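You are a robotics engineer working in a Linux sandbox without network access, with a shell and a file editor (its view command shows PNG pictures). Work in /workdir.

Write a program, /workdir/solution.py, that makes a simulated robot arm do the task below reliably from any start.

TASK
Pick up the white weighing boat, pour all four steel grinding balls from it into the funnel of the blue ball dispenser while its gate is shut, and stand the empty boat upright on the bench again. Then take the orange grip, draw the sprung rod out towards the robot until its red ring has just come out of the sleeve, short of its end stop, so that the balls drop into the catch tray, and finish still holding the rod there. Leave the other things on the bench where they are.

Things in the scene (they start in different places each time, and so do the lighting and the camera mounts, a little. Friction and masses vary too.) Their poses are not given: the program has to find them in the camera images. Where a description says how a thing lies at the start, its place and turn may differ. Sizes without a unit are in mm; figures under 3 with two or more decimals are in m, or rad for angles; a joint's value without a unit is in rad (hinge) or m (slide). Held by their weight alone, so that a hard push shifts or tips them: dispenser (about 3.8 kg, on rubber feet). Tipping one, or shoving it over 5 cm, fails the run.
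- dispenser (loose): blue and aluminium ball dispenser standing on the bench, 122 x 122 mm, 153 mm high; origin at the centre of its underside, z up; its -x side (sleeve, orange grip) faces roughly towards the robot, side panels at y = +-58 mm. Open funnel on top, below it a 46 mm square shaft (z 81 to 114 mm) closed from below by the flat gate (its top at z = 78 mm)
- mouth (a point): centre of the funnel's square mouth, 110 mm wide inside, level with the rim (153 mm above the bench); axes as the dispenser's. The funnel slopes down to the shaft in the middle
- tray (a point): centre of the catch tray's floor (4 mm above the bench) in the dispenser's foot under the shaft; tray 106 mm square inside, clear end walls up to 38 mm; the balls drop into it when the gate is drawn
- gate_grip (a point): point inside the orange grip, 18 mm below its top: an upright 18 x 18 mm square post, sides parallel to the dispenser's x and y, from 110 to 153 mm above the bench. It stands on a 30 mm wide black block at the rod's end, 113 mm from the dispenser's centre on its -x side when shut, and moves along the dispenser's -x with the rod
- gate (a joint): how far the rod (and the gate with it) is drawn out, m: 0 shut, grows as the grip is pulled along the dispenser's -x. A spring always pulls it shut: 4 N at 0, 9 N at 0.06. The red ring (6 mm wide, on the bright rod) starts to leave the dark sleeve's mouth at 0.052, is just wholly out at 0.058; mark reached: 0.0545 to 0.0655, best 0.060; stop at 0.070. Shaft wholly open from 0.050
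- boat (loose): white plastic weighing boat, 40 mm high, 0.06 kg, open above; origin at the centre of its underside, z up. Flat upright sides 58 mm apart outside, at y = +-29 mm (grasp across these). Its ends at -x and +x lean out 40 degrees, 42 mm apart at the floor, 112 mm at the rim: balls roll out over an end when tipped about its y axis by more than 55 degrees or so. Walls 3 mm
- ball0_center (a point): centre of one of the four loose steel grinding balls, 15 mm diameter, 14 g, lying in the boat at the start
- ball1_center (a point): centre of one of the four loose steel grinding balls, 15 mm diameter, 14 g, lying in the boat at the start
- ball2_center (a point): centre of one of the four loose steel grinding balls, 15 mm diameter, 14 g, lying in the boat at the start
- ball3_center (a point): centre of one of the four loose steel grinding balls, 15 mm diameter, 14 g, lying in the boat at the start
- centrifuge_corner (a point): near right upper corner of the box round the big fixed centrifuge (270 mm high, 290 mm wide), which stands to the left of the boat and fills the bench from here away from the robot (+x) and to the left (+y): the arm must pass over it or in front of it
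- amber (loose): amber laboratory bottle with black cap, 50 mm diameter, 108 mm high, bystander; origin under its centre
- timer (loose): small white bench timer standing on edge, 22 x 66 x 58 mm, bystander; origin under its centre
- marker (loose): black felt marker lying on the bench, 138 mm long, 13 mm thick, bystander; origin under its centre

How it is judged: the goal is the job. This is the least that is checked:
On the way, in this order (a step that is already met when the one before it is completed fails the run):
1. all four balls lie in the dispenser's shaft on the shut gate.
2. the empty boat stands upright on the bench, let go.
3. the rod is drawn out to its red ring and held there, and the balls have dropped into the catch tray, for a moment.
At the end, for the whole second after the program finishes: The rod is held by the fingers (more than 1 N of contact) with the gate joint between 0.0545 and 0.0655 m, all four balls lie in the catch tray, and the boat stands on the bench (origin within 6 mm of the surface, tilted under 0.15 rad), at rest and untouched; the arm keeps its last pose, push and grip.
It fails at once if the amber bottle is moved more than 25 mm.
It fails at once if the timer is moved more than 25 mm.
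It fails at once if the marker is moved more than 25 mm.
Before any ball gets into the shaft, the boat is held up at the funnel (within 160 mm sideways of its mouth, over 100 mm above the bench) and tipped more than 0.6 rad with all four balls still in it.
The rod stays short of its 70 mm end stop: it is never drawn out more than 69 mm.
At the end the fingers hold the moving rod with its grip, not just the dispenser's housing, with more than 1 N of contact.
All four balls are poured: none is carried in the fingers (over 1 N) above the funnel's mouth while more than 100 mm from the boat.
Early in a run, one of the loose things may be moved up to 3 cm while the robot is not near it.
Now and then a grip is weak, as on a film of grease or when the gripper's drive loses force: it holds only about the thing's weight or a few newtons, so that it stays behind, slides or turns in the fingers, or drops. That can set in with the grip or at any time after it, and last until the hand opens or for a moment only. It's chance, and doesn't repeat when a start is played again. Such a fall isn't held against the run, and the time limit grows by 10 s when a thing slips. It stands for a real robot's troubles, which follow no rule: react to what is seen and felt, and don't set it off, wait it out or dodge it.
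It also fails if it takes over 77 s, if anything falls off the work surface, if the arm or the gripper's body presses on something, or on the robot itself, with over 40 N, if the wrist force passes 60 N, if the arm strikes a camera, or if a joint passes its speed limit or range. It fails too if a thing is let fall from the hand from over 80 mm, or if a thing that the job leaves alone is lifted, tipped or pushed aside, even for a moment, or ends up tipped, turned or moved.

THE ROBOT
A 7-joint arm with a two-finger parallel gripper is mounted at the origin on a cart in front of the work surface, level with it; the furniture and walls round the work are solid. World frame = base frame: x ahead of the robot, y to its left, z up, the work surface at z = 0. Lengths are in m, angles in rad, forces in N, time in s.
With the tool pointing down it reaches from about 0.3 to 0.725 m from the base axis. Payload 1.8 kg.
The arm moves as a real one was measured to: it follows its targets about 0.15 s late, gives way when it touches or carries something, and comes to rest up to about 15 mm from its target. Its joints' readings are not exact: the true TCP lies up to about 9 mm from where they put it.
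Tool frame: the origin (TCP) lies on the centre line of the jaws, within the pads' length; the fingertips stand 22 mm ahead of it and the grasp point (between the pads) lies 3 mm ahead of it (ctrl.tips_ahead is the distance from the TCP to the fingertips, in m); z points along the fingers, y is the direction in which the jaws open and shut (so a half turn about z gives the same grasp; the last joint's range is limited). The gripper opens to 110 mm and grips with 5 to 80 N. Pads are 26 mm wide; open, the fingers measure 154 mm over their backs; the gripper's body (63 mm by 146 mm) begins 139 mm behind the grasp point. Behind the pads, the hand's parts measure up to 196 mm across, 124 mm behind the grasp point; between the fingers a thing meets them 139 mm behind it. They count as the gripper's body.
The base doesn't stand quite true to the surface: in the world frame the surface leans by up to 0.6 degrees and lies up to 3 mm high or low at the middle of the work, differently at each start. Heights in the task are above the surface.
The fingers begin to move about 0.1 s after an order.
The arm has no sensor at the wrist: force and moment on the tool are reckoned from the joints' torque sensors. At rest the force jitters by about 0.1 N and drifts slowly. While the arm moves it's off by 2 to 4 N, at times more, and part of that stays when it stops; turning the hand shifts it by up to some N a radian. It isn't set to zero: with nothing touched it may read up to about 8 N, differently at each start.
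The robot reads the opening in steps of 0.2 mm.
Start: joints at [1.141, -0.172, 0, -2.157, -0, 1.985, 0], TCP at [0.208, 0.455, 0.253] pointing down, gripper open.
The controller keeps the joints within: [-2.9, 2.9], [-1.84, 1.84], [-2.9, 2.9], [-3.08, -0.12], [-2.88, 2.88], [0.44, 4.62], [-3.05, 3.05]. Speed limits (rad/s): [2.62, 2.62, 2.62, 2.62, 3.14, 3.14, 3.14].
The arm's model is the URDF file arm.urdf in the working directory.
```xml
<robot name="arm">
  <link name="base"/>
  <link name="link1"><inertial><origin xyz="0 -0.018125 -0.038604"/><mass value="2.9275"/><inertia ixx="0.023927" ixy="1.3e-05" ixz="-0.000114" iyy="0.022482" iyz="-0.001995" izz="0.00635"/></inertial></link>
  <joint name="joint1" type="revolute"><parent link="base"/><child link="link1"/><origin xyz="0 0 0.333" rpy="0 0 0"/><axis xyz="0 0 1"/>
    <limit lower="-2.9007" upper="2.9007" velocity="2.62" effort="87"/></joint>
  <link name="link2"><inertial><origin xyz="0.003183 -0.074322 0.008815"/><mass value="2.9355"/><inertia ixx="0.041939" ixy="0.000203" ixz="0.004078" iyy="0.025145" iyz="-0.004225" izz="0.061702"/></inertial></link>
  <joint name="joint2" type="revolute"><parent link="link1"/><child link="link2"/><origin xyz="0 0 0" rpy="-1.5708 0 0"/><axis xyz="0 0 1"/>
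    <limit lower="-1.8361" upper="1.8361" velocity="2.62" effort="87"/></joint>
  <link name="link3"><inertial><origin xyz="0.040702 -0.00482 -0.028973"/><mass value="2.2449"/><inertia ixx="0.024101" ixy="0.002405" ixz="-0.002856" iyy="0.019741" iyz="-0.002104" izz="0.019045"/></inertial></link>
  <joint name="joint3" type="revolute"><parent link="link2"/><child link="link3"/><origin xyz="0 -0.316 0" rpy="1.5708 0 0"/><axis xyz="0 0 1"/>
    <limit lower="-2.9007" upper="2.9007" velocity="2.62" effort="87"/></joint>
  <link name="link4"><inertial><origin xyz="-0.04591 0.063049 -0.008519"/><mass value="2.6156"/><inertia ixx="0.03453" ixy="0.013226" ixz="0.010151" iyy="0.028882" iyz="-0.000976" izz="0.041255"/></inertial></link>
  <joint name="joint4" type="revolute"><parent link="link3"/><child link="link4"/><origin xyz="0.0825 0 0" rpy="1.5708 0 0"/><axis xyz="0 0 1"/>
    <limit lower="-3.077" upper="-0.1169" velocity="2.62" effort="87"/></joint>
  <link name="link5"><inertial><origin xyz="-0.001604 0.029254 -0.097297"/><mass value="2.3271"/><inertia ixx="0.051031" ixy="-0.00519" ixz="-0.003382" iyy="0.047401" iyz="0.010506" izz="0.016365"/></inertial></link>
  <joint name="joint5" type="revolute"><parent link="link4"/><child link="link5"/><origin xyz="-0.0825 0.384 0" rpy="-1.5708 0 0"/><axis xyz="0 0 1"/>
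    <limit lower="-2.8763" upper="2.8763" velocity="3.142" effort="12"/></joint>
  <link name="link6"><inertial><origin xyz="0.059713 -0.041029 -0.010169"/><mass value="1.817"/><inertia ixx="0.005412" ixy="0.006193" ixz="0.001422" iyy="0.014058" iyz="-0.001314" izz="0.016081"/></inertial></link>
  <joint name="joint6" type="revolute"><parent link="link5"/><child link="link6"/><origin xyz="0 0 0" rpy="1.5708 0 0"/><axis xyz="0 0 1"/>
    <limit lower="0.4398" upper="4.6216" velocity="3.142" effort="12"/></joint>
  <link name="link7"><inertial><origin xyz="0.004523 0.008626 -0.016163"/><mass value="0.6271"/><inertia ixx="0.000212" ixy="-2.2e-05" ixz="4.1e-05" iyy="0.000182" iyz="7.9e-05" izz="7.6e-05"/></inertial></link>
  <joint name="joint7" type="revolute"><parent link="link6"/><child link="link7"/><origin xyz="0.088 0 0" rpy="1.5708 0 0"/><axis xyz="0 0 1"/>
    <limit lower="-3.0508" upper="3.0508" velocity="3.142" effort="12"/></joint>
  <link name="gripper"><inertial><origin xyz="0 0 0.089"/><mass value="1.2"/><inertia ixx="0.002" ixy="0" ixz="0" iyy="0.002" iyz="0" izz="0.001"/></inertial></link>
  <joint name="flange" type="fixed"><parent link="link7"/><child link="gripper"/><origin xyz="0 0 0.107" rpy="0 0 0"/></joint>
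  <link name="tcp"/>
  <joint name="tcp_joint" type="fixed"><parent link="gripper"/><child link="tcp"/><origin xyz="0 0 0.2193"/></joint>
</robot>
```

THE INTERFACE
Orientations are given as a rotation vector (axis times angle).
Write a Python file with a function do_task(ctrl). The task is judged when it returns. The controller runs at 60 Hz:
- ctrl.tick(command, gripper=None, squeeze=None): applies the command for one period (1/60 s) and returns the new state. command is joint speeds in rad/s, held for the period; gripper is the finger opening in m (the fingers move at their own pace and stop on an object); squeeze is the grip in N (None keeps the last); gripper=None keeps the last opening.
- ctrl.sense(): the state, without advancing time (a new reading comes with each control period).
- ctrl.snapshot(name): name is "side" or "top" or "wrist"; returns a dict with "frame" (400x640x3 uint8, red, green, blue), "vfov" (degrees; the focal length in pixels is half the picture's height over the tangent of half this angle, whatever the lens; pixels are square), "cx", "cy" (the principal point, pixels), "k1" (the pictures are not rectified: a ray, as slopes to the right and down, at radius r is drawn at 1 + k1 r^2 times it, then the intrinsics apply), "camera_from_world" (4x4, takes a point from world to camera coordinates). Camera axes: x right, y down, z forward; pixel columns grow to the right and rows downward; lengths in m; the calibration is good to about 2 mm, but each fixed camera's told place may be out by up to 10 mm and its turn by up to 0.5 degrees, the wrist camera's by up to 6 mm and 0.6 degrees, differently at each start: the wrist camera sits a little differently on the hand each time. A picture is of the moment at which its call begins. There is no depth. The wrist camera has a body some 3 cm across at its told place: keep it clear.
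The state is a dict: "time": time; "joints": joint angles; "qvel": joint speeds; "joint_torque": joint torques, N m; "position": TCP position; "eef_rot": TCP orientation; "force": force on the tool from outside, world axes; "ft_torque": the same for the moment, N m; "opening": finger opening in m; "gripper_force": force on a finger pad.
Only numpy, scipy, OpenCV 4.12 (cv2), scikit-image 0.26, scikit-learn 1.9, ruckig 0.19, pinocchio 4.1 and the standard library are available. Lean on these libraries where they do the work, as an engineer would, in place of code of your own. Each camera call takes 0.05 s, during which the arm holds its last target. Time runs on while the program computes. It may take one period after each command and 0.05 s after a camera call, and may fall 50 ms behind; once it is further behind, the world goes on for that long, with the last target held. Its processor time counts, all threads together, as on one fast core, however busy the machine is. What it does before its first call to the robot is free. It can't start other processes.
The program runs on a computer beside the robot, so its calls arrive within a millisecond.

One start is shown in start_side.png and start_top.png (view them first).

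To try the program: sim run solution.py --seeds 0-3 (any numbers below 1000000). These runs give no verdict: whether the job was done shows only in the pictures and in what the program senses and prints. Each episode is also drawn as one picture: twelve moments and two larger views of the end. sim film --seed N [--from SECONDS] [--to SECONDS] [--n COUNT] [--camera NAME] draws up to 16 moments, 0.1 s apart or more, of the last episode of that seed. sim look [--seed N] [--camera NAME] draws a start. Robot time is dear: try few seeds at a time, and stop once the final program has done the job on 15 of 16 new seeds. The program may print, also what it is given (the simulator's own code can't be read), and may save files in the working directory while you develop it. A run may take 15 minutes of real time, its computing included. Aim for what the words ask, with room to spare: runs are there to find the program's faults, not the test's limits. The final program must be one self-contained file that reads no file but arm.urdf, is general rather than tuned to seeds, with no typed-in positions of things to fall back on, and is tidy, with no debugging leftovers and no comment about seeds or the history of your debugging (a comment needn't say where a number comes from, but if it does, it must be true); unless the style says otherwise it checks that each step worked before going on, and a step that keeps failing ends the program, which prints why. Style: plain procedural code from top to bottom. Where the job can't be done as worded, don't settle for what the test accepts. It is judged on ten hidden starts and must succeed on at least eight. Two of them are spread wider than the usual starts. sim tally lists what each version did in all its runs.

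View /workdir/start_side.png

View /workdir/start_top.png

```bash
cd /workdir; ls -la; sim --help; sim run --help; sim look --help; sim film --help; nproc; cat arm.urdf | head -5
```

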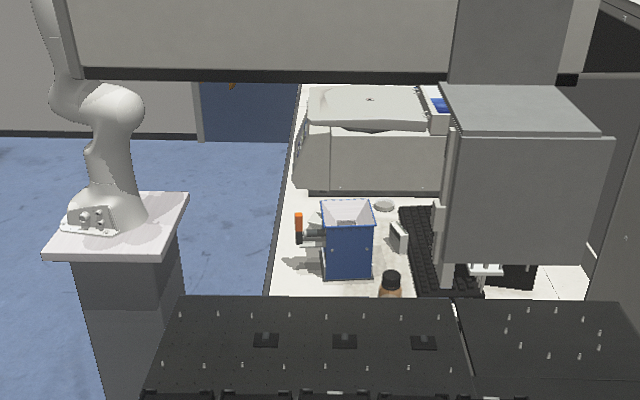

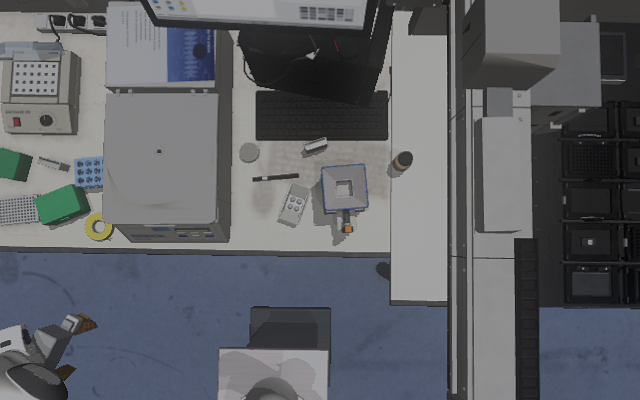

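```text
total 668
drwxr-xr-x  3 agent agent   4096 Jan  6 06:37 .
drwxr-xr-x 23 root  root    4096 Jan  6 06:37 ..
-rw-r--r--  1 agent agent   3548 Jan  1  1970 arm.urdf
drwxr-xr-x  2 agent agent   4096 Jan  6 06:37 pics
-rw-r--r--  1 agent agent 375637 Jan  1  1970 start_side.png
-rw-r--r--  1 agent agent 289597 Jan  1  1970 start_top.png
usage: sim [-h] {run,look,film,tally} ...

positional arguments:
  {run,look,film,tally}

options:
  -h, --help            show this help message and exit
usage: sim run [-h] [--seeds SEEDS] [--film] program

positional arguments:
  program

options:
  -h, --help     show this help message and exit
  --seeds SEEDS
  --film
usage: sim look [-h] [--seed SEED] [--camera CAMERA]

options:
  -h, --help       show this help message and exit
  --seed SEED
  --camera CAMERA
usage: sim film [-h] [--seed SEED] [--from START] [--to STOP] [--n N]
                [--camera CAMERA]

options:
  -h, --help       show this help message and exit
  --seed SEED
  --from START
  --to STOP
  --n N
  --camera CAMERA
4
<robot name="arm">
  <link name="base"/>
  <link name="link1"><inertial><origin xyz="0 -0.018125 -0.038604"/><mass value="2.9275"/><inertia ixx="0.023927" ixy="1.3e-05" ixz="-0.000114" iyy="0.022482" iyz="-0.001995" izz="0.00635"/></inertial></link>
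  <joint name="joint1" type="revolute"><parent link="base"/><child link="link1"/><origin xyz="0 0 0.333" rpy="0 0 0"/><axis xyz="0 0 1"/>
    <limit lower="-2.9007" upper="2.9007" velocity="2.62" effort="87"/></joint>
```

```bash
cd /workdir; ls pics; for s in 0 1 2 3 4 5 6 7; do sim look --seed $s --camera top; done; sim look --seed 0 --camera wrist; sim look --seed 0; sim tally; python -c "import matplotlib; print(matplotlib.__version__)"
```

```text
picture: /workdir/pics/look_1.png
picture: /workdir/pics/look_2.png
picture: /workdir/pics/look_3.png
picture: /workdir/pics/look_4.png
picture: /workdir/pics/look_5.png
picture: /workdir/pics/look_6.png
picture: /workdir/pics/look_7.png
picture: /workdir/pics/look_8.png
picture: /workdir/pics/look_9.png
picture: /workdir/pics/look_10.png
no runs yet
Traceback (most recent call last):
  File "<string>", line 1, in <module>
    import matplotlib; print(matplotlib.__version__)
    ^^^^^^^^^^^^^^^^^
ModuleNotFoundError: No module named 'matplotlib'
```

```bash
cd /workdir; python -c "
import cv2,numpy as np
ims=[cv2.imread(f'pics/look_{i}.png') for i in range(1,11)]
print([i.shape for i in ims])
c=[cv2.resize(i[i.shape[0]*80//400:i.shape[0]*280//400,i.shape[1]*200//640:i.shape[1]*450//640],(500,400),interpolation=cv2.INTER_CUBIC) for i in ims[:8]]
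cv2.imwrite('m.png',np.vstack([np.hstack(c[:4]),np.hstack(c[4:])]))
"
```

View /workdir/m.png

View /workdir/pics/look_9.png

View /workdir/pics/look_10.png

```text
[(400, 640, 3), (400, 640, 3), (400, 640, 3), (400, 640, 3), (400, 640, 3), (400, 640, 3), (400, 640, 3), (400, 640, 3), (400, 640, 3), (400, 640, 3)]
```

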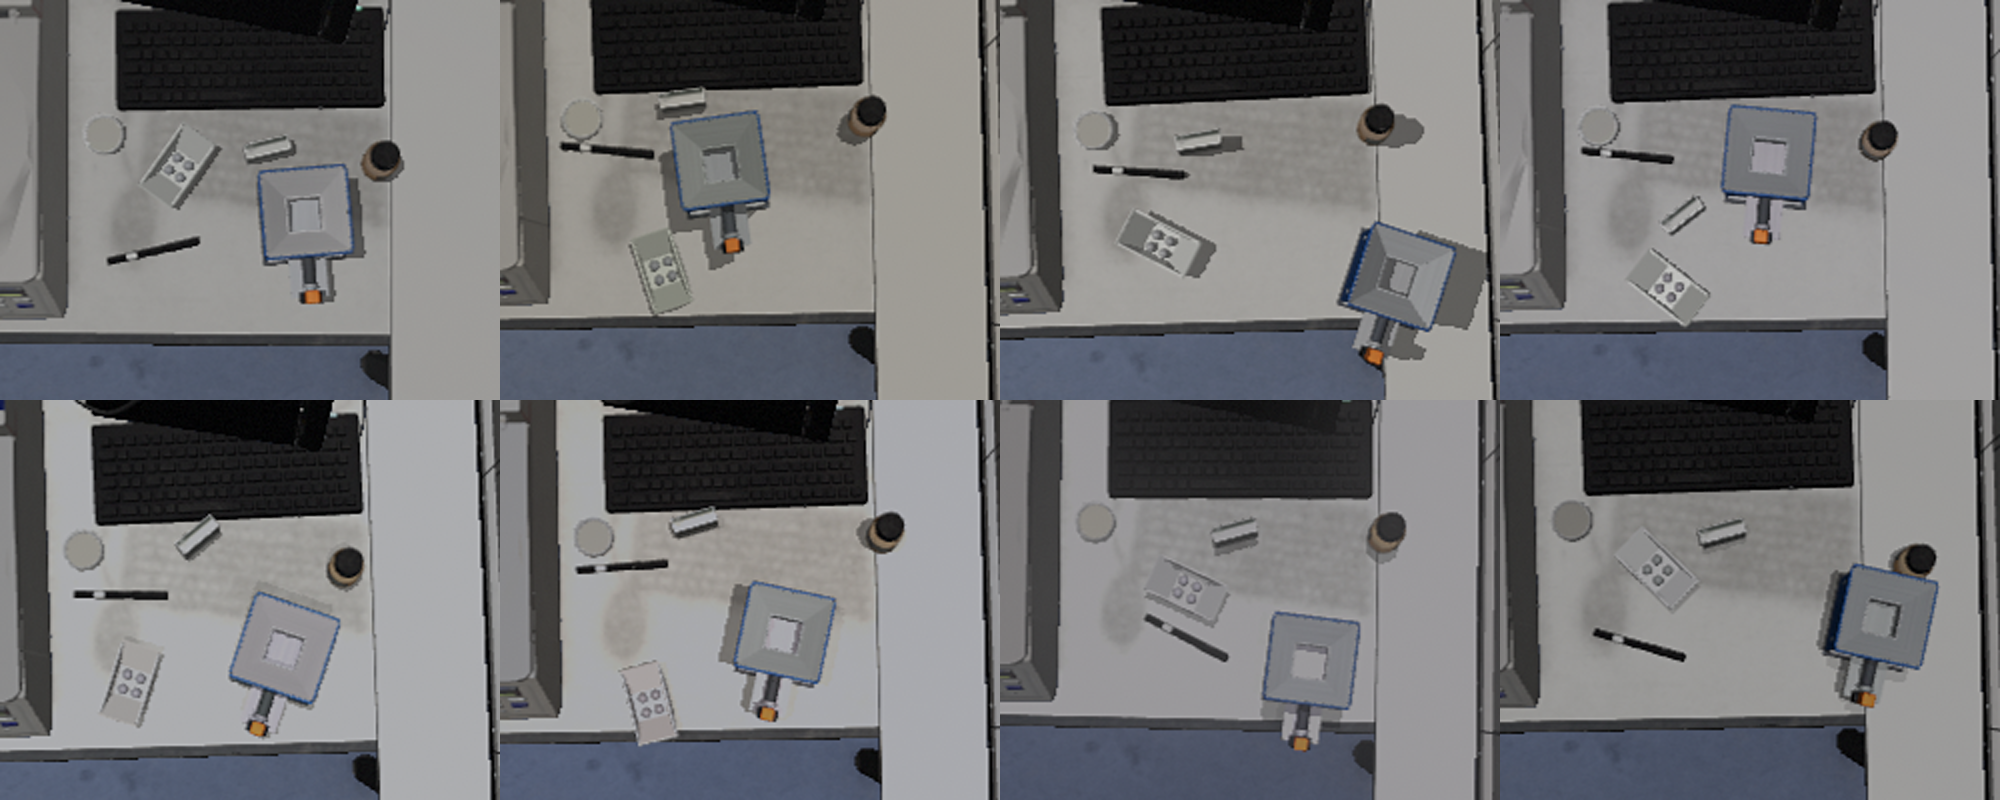

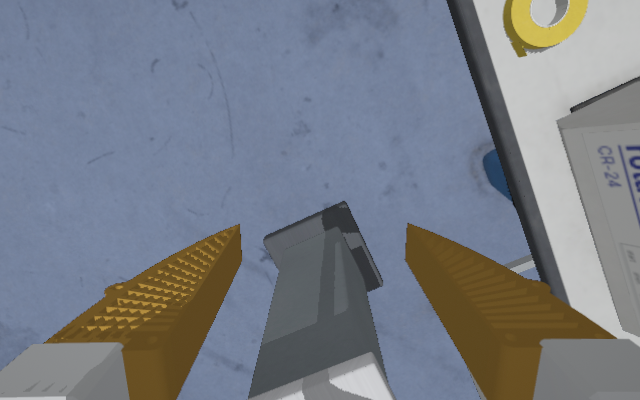

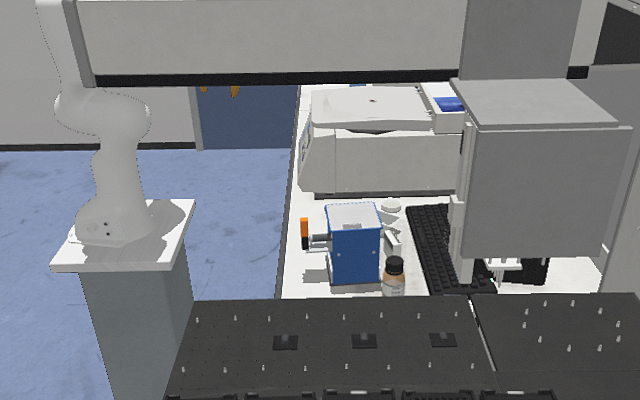

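```bash
cd /workdir; mkdir -p data; cat > probe0.py <<'E'
import numpy as np, pickle
def do_task(ctrl):
    np.set_printoptions(precision=4,suppress=True)
    s=ctrl.sense(); print(s, ctrl.tips_ahead, [a for a in dir(ctrl) if a[0]!='_'])
    d={}
    for n in ('top','side','wrist'):
        d[n]=ctrl.snapshot(n); print(n,{k:v for k,v in d[n].items() if k!='frame'}); print(np.linalg.inv(d[n]['camera_from_world']))
    pickle.dump((s,d),open('data/p0.pkl','wb'))
E
sim run probe0.py --seeds 0; ls data pics
```

```text
seed 0: ran (1.45 s)
  peaks (forces smoothed over 0.04 s; joint_speed as a share of its limit): {'wrist_N': 0.05, 'joint_speed': 0.0}
  printed:
    {'time': 0.0, 'joints': array([ 1.141 , -0.1726,  0.    , -2.1596, -0.    ,  1.9854,  0.    ]), 'qvel': array([-0.0007, -0.0005, -0.0008, -0.0006,  0.    ,  0.0013,  0.0001]), 'joint_torque': array([  0.5134, -29.2306,   0.3287,  26.3965,   1.0567,   2.2965,
            -0.1421]), 'position': array([0.2079, 0.4536, 0.2522]), 'eef_rot': array([ 2.6433,  1.6961, -0.0022]), 'force': array([ 2.0865,  2.4294, -3.9685]), 'ft_torque': array([ 0.2846, -0.516 , -0.1683]), 'gripper_force': 0.0, 'opening': 0.110418} 0.022 ['PlanningError', 'sense', 'snapshot', 'tick', 'tips_ahead']
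    top {'vfov': 43.354520458662144, 'cx': 328.7952858943178, 'cy': 202.64921884257112, 'k1': -0.015957090787974464, 'camera_from_world': array([[-0.0002, -1.    , -0.0044, -0.1437],
           [-0.9985,  0.0004, -0.0545,  0.5715],
           [ 0.0545,  0.0044, -0.9985,  1.4603],
           [ 0.    ,  0.    ,  0.    ,  1.    ]])}
    [[-0.0002 -0.9985  0.0545  0.491 ]
     [-1.      0.0004  0.0044 -0.1504]
     [-0.0044 -0.0545 -0.9985  1.4886]
     [ 0.      0.      0.      1.    ]]
    side {'vfov': 39.331110766743635, 'cx': 325.7340583495048, 'cy': 199.7486774935951, 'k1': 0.043253784192157425, 'camera_from_world': array([[ 0.9997, -0.0069, -0.0233, -0.537 ],
           [-0.0237, -0.4884, -0.8723,  0.0832],
           [-0.0054,  0.8726, -0.4884,  1.5437],
           [ 0.    ,  0.    ,  0.    ,  1.    ]])}
    [[ 0.9997 -0.0237 -0.0054  0.5471]
     [-0.0069 -0.4884  0.8726 -1.31  ]
     [-0.0233 -0.8723 -0.4884  0.8141]
     [ 0.      0.      0.      1.    ]]
    wrist {'vfov': 59.52663400104153, 'cx': 317.69590237798315, 'cy': 197.23639733355725, 'k1': 0.010907515907710769, 'camera_from_world': array([[ 0.9085, -0.4178,  0.0011,  0.0029],
           [-0.4041, -0.878 ,  0.2563,  0.4486],
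           [-0.1061, -0.2333, -0.9666,  0.5857],
           [ 0.    ,  0.    ,  0.    ,  1.    ]])}
    [[ 0.9085 -0.4041 -0.1061  0.2408]
     [-0.4178 -0.878  -0.2333  0.5318]
     [ 0.0011  0.2563 -0.9666  0.4512]
     [ 0.      0.      0.      1.    ]]
1 run
data:
p0.pkl

pics:
look_1.png
look_10.png
look_2.png
look_3.png
look_4.png
look_5.png
look_6.png
look_7.png
look_8.png
look_9.png
```

```bash
cd /workdir; cat > dev.py <<'E'
import numpy as np, cv2, pickle
def proj(s,P):
    P=np.asarray(P,float);T=s['camera_from_world'];c=P@T[:3,:3].T+T[:3,3];xy=c[...,:2]/c[...,2:]
    f=200/np.tan(np.radians(s['vfov'])/2)
    return xy*(1+s['k1']*(xy**2).sum(-1,keepdims=True))*f+[s['cx'],s['cy']]
def ortho(s,z,x0=0.2,x1=0.95,y0=-0.65,y1=0.45,r=0.001):
    X,Y=np.meshgrid(np.arange(x1,x0,-r),np.arange(y1,y0,-r),indexing='ij')
    uv=proj(s,np.stack([X,Y,X*0+z],-1)).astype(np.float32)
    im=cv2.remap(s['frame'][...,::-1],uv[...,0],uv[...,1],cv2.INTER_CUBIC).copy()
    for x in np.arange(np.ceil(x0*10)/10,x1,.1):
        v=int((x1-x)/r);cv2.line(im,(0,v),(im.shape[1],v),(0,200,0),1);cv2.putText(im,'%.1f'%x,(0,v),0,.5,(0,0,255))
    for y in np.arange(np.ceil(y0*10)/10,y1,.1):
        v=int((y1-y)/r);cv2.line(im,(v,0),(v,im.shape[0]),(0,200,0),1);cv2.putText(im,'%.1f'%y,(v,15),0,.5,(0,0,255))
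    return im
E
python -c "
from dev import *
s,d=pickle.load(open('data/p0.pkl','rb'))
cv2.imwrite('m.png',np.vstack([ortho(d['top'],0),ortho(d['top'],.27)]))
cv2.imwrite('m2.png',cv2.resize(d['side']['frame'][...,::-1],None,fx=2.5,fy=2.5,interpolation=cv2.INTER_CUBIC))
"
```

View /workdir/m.png

View /workdir/m2.png

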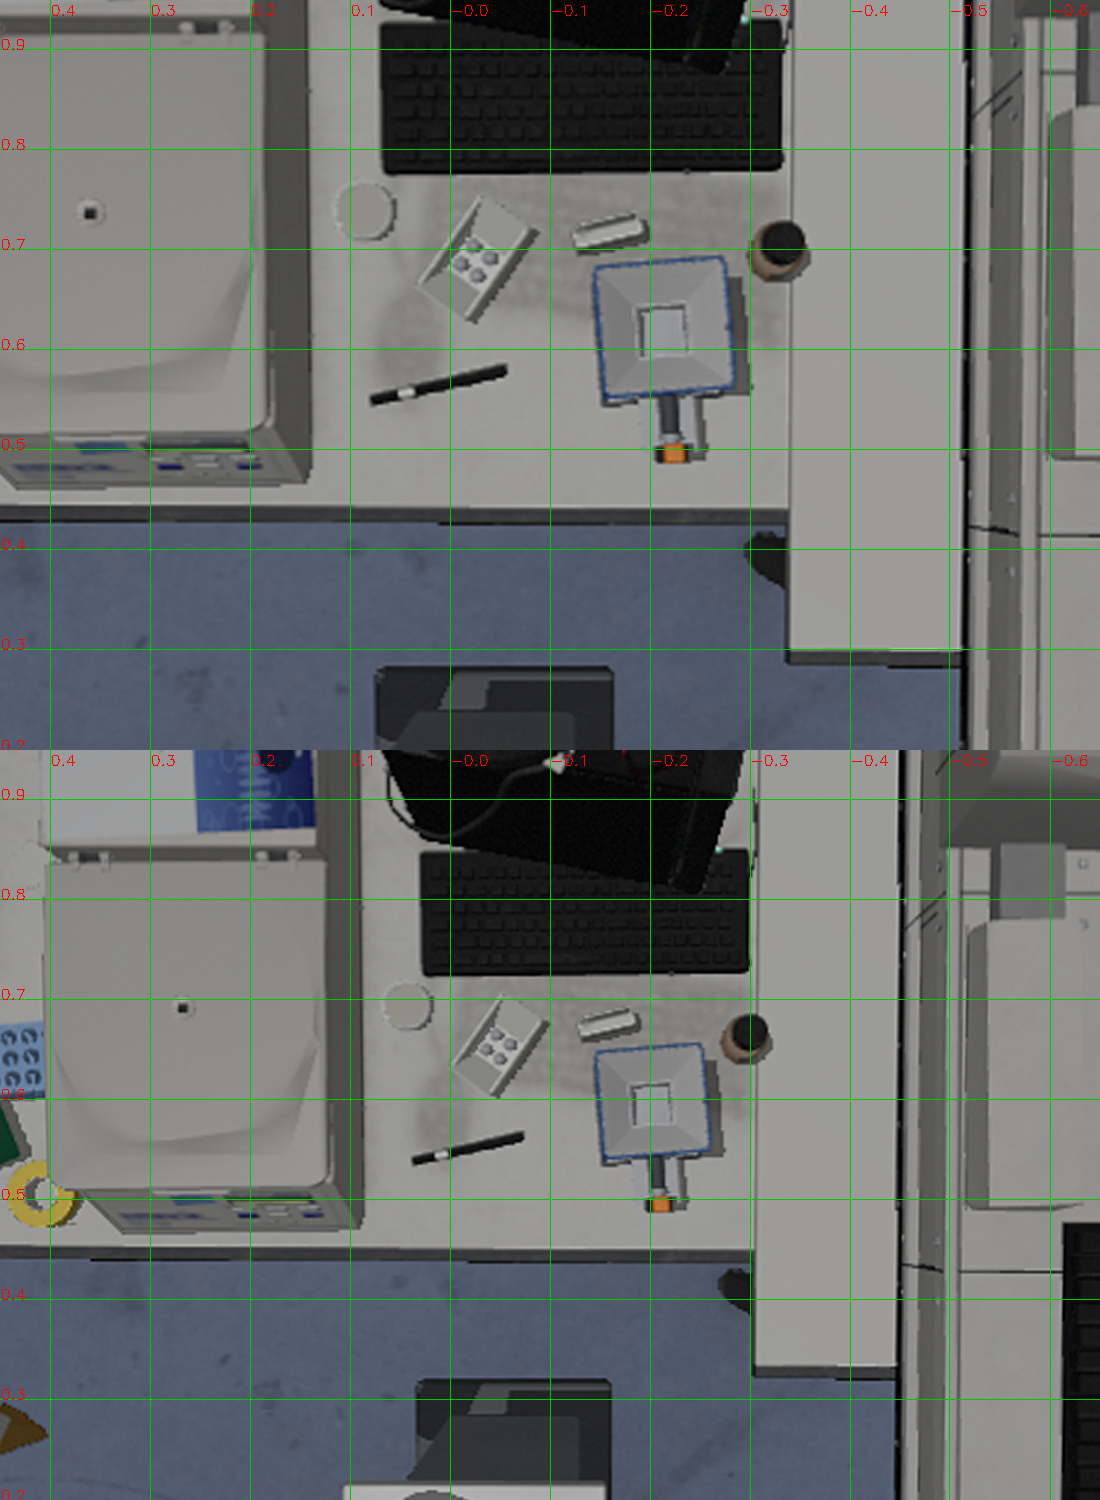

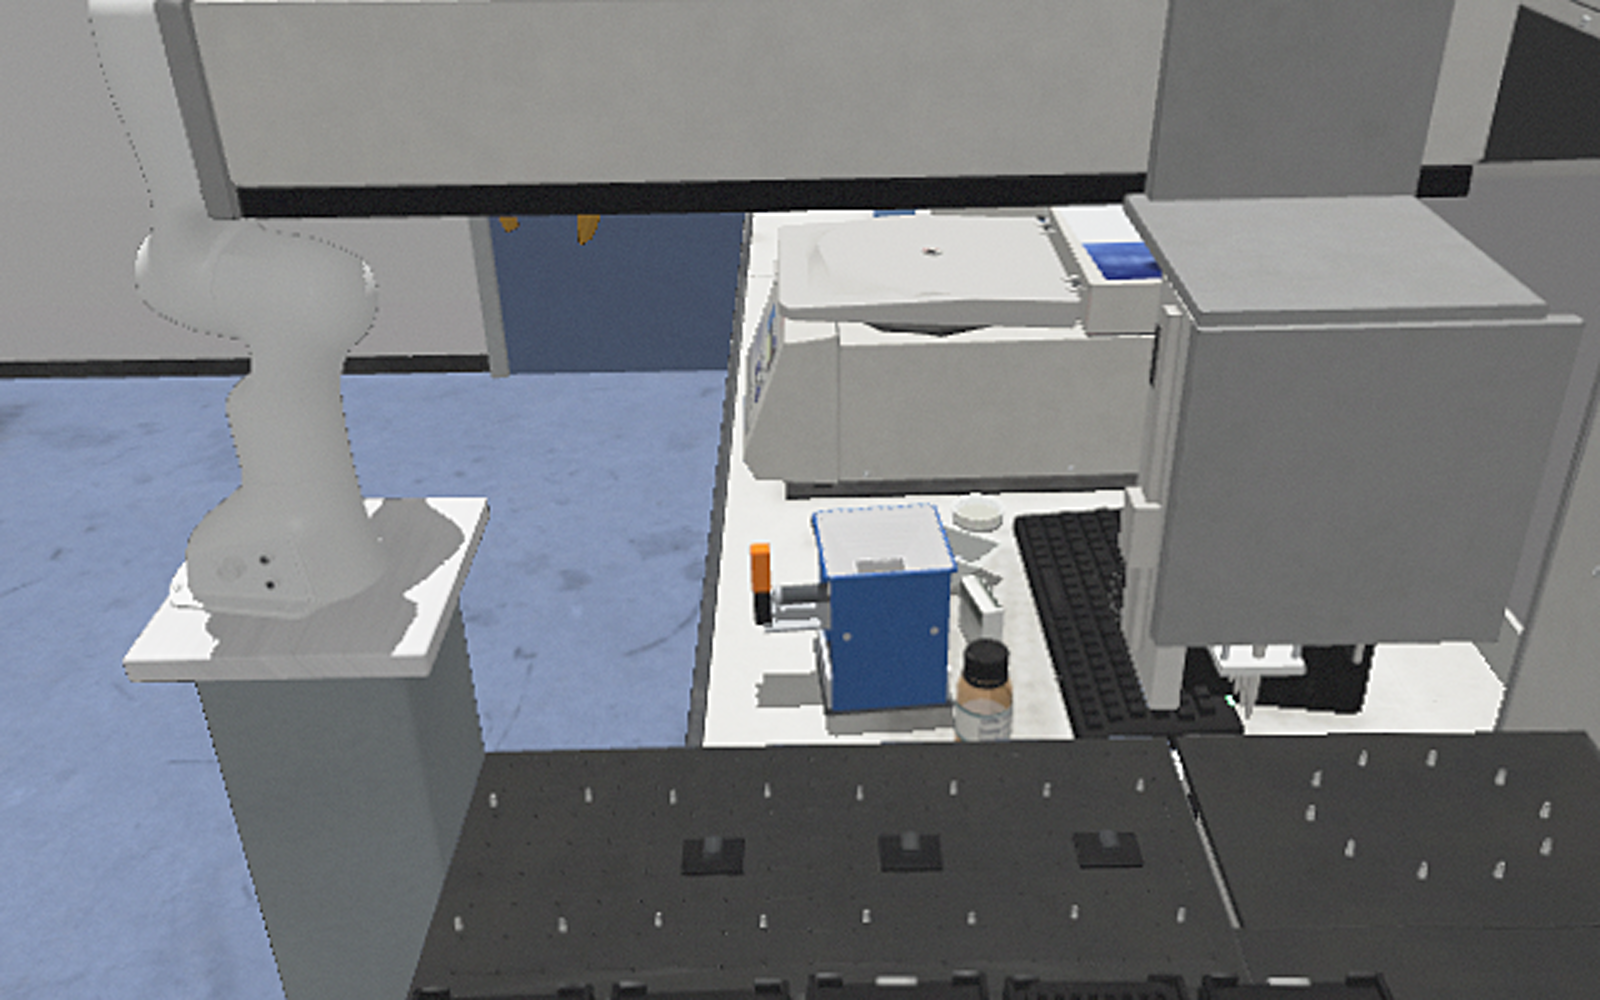

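```bash
cd /workdir; for s in $(seq 8 47); do sim look --seed $s --camera top >/dev/null; done; python -c "
import cv2,numpy as np
ims=[cv2.imread(f'pics/look_{i}.png') for i in range(11,51)]
c=[cv2.putText(cv2.resize(i[100:280,200:450],(400,288),interpolation=cv2.INTER_CUBIC),str(k+8),(5,20),0,.7,(0,0,255),2) for k,i in enumerate(ims)]
cv2.imwrite('m.png',np.vstack([np.hstack(c[j:j+5]) for j in range(0,20,5)]))
cv2.imwrite('m2.png',np.vstack([np.hstack(c[j:j+5]) for j in range(20,40,5)]))
"
```

View /workdir/m.png

View /workdir/m2.png

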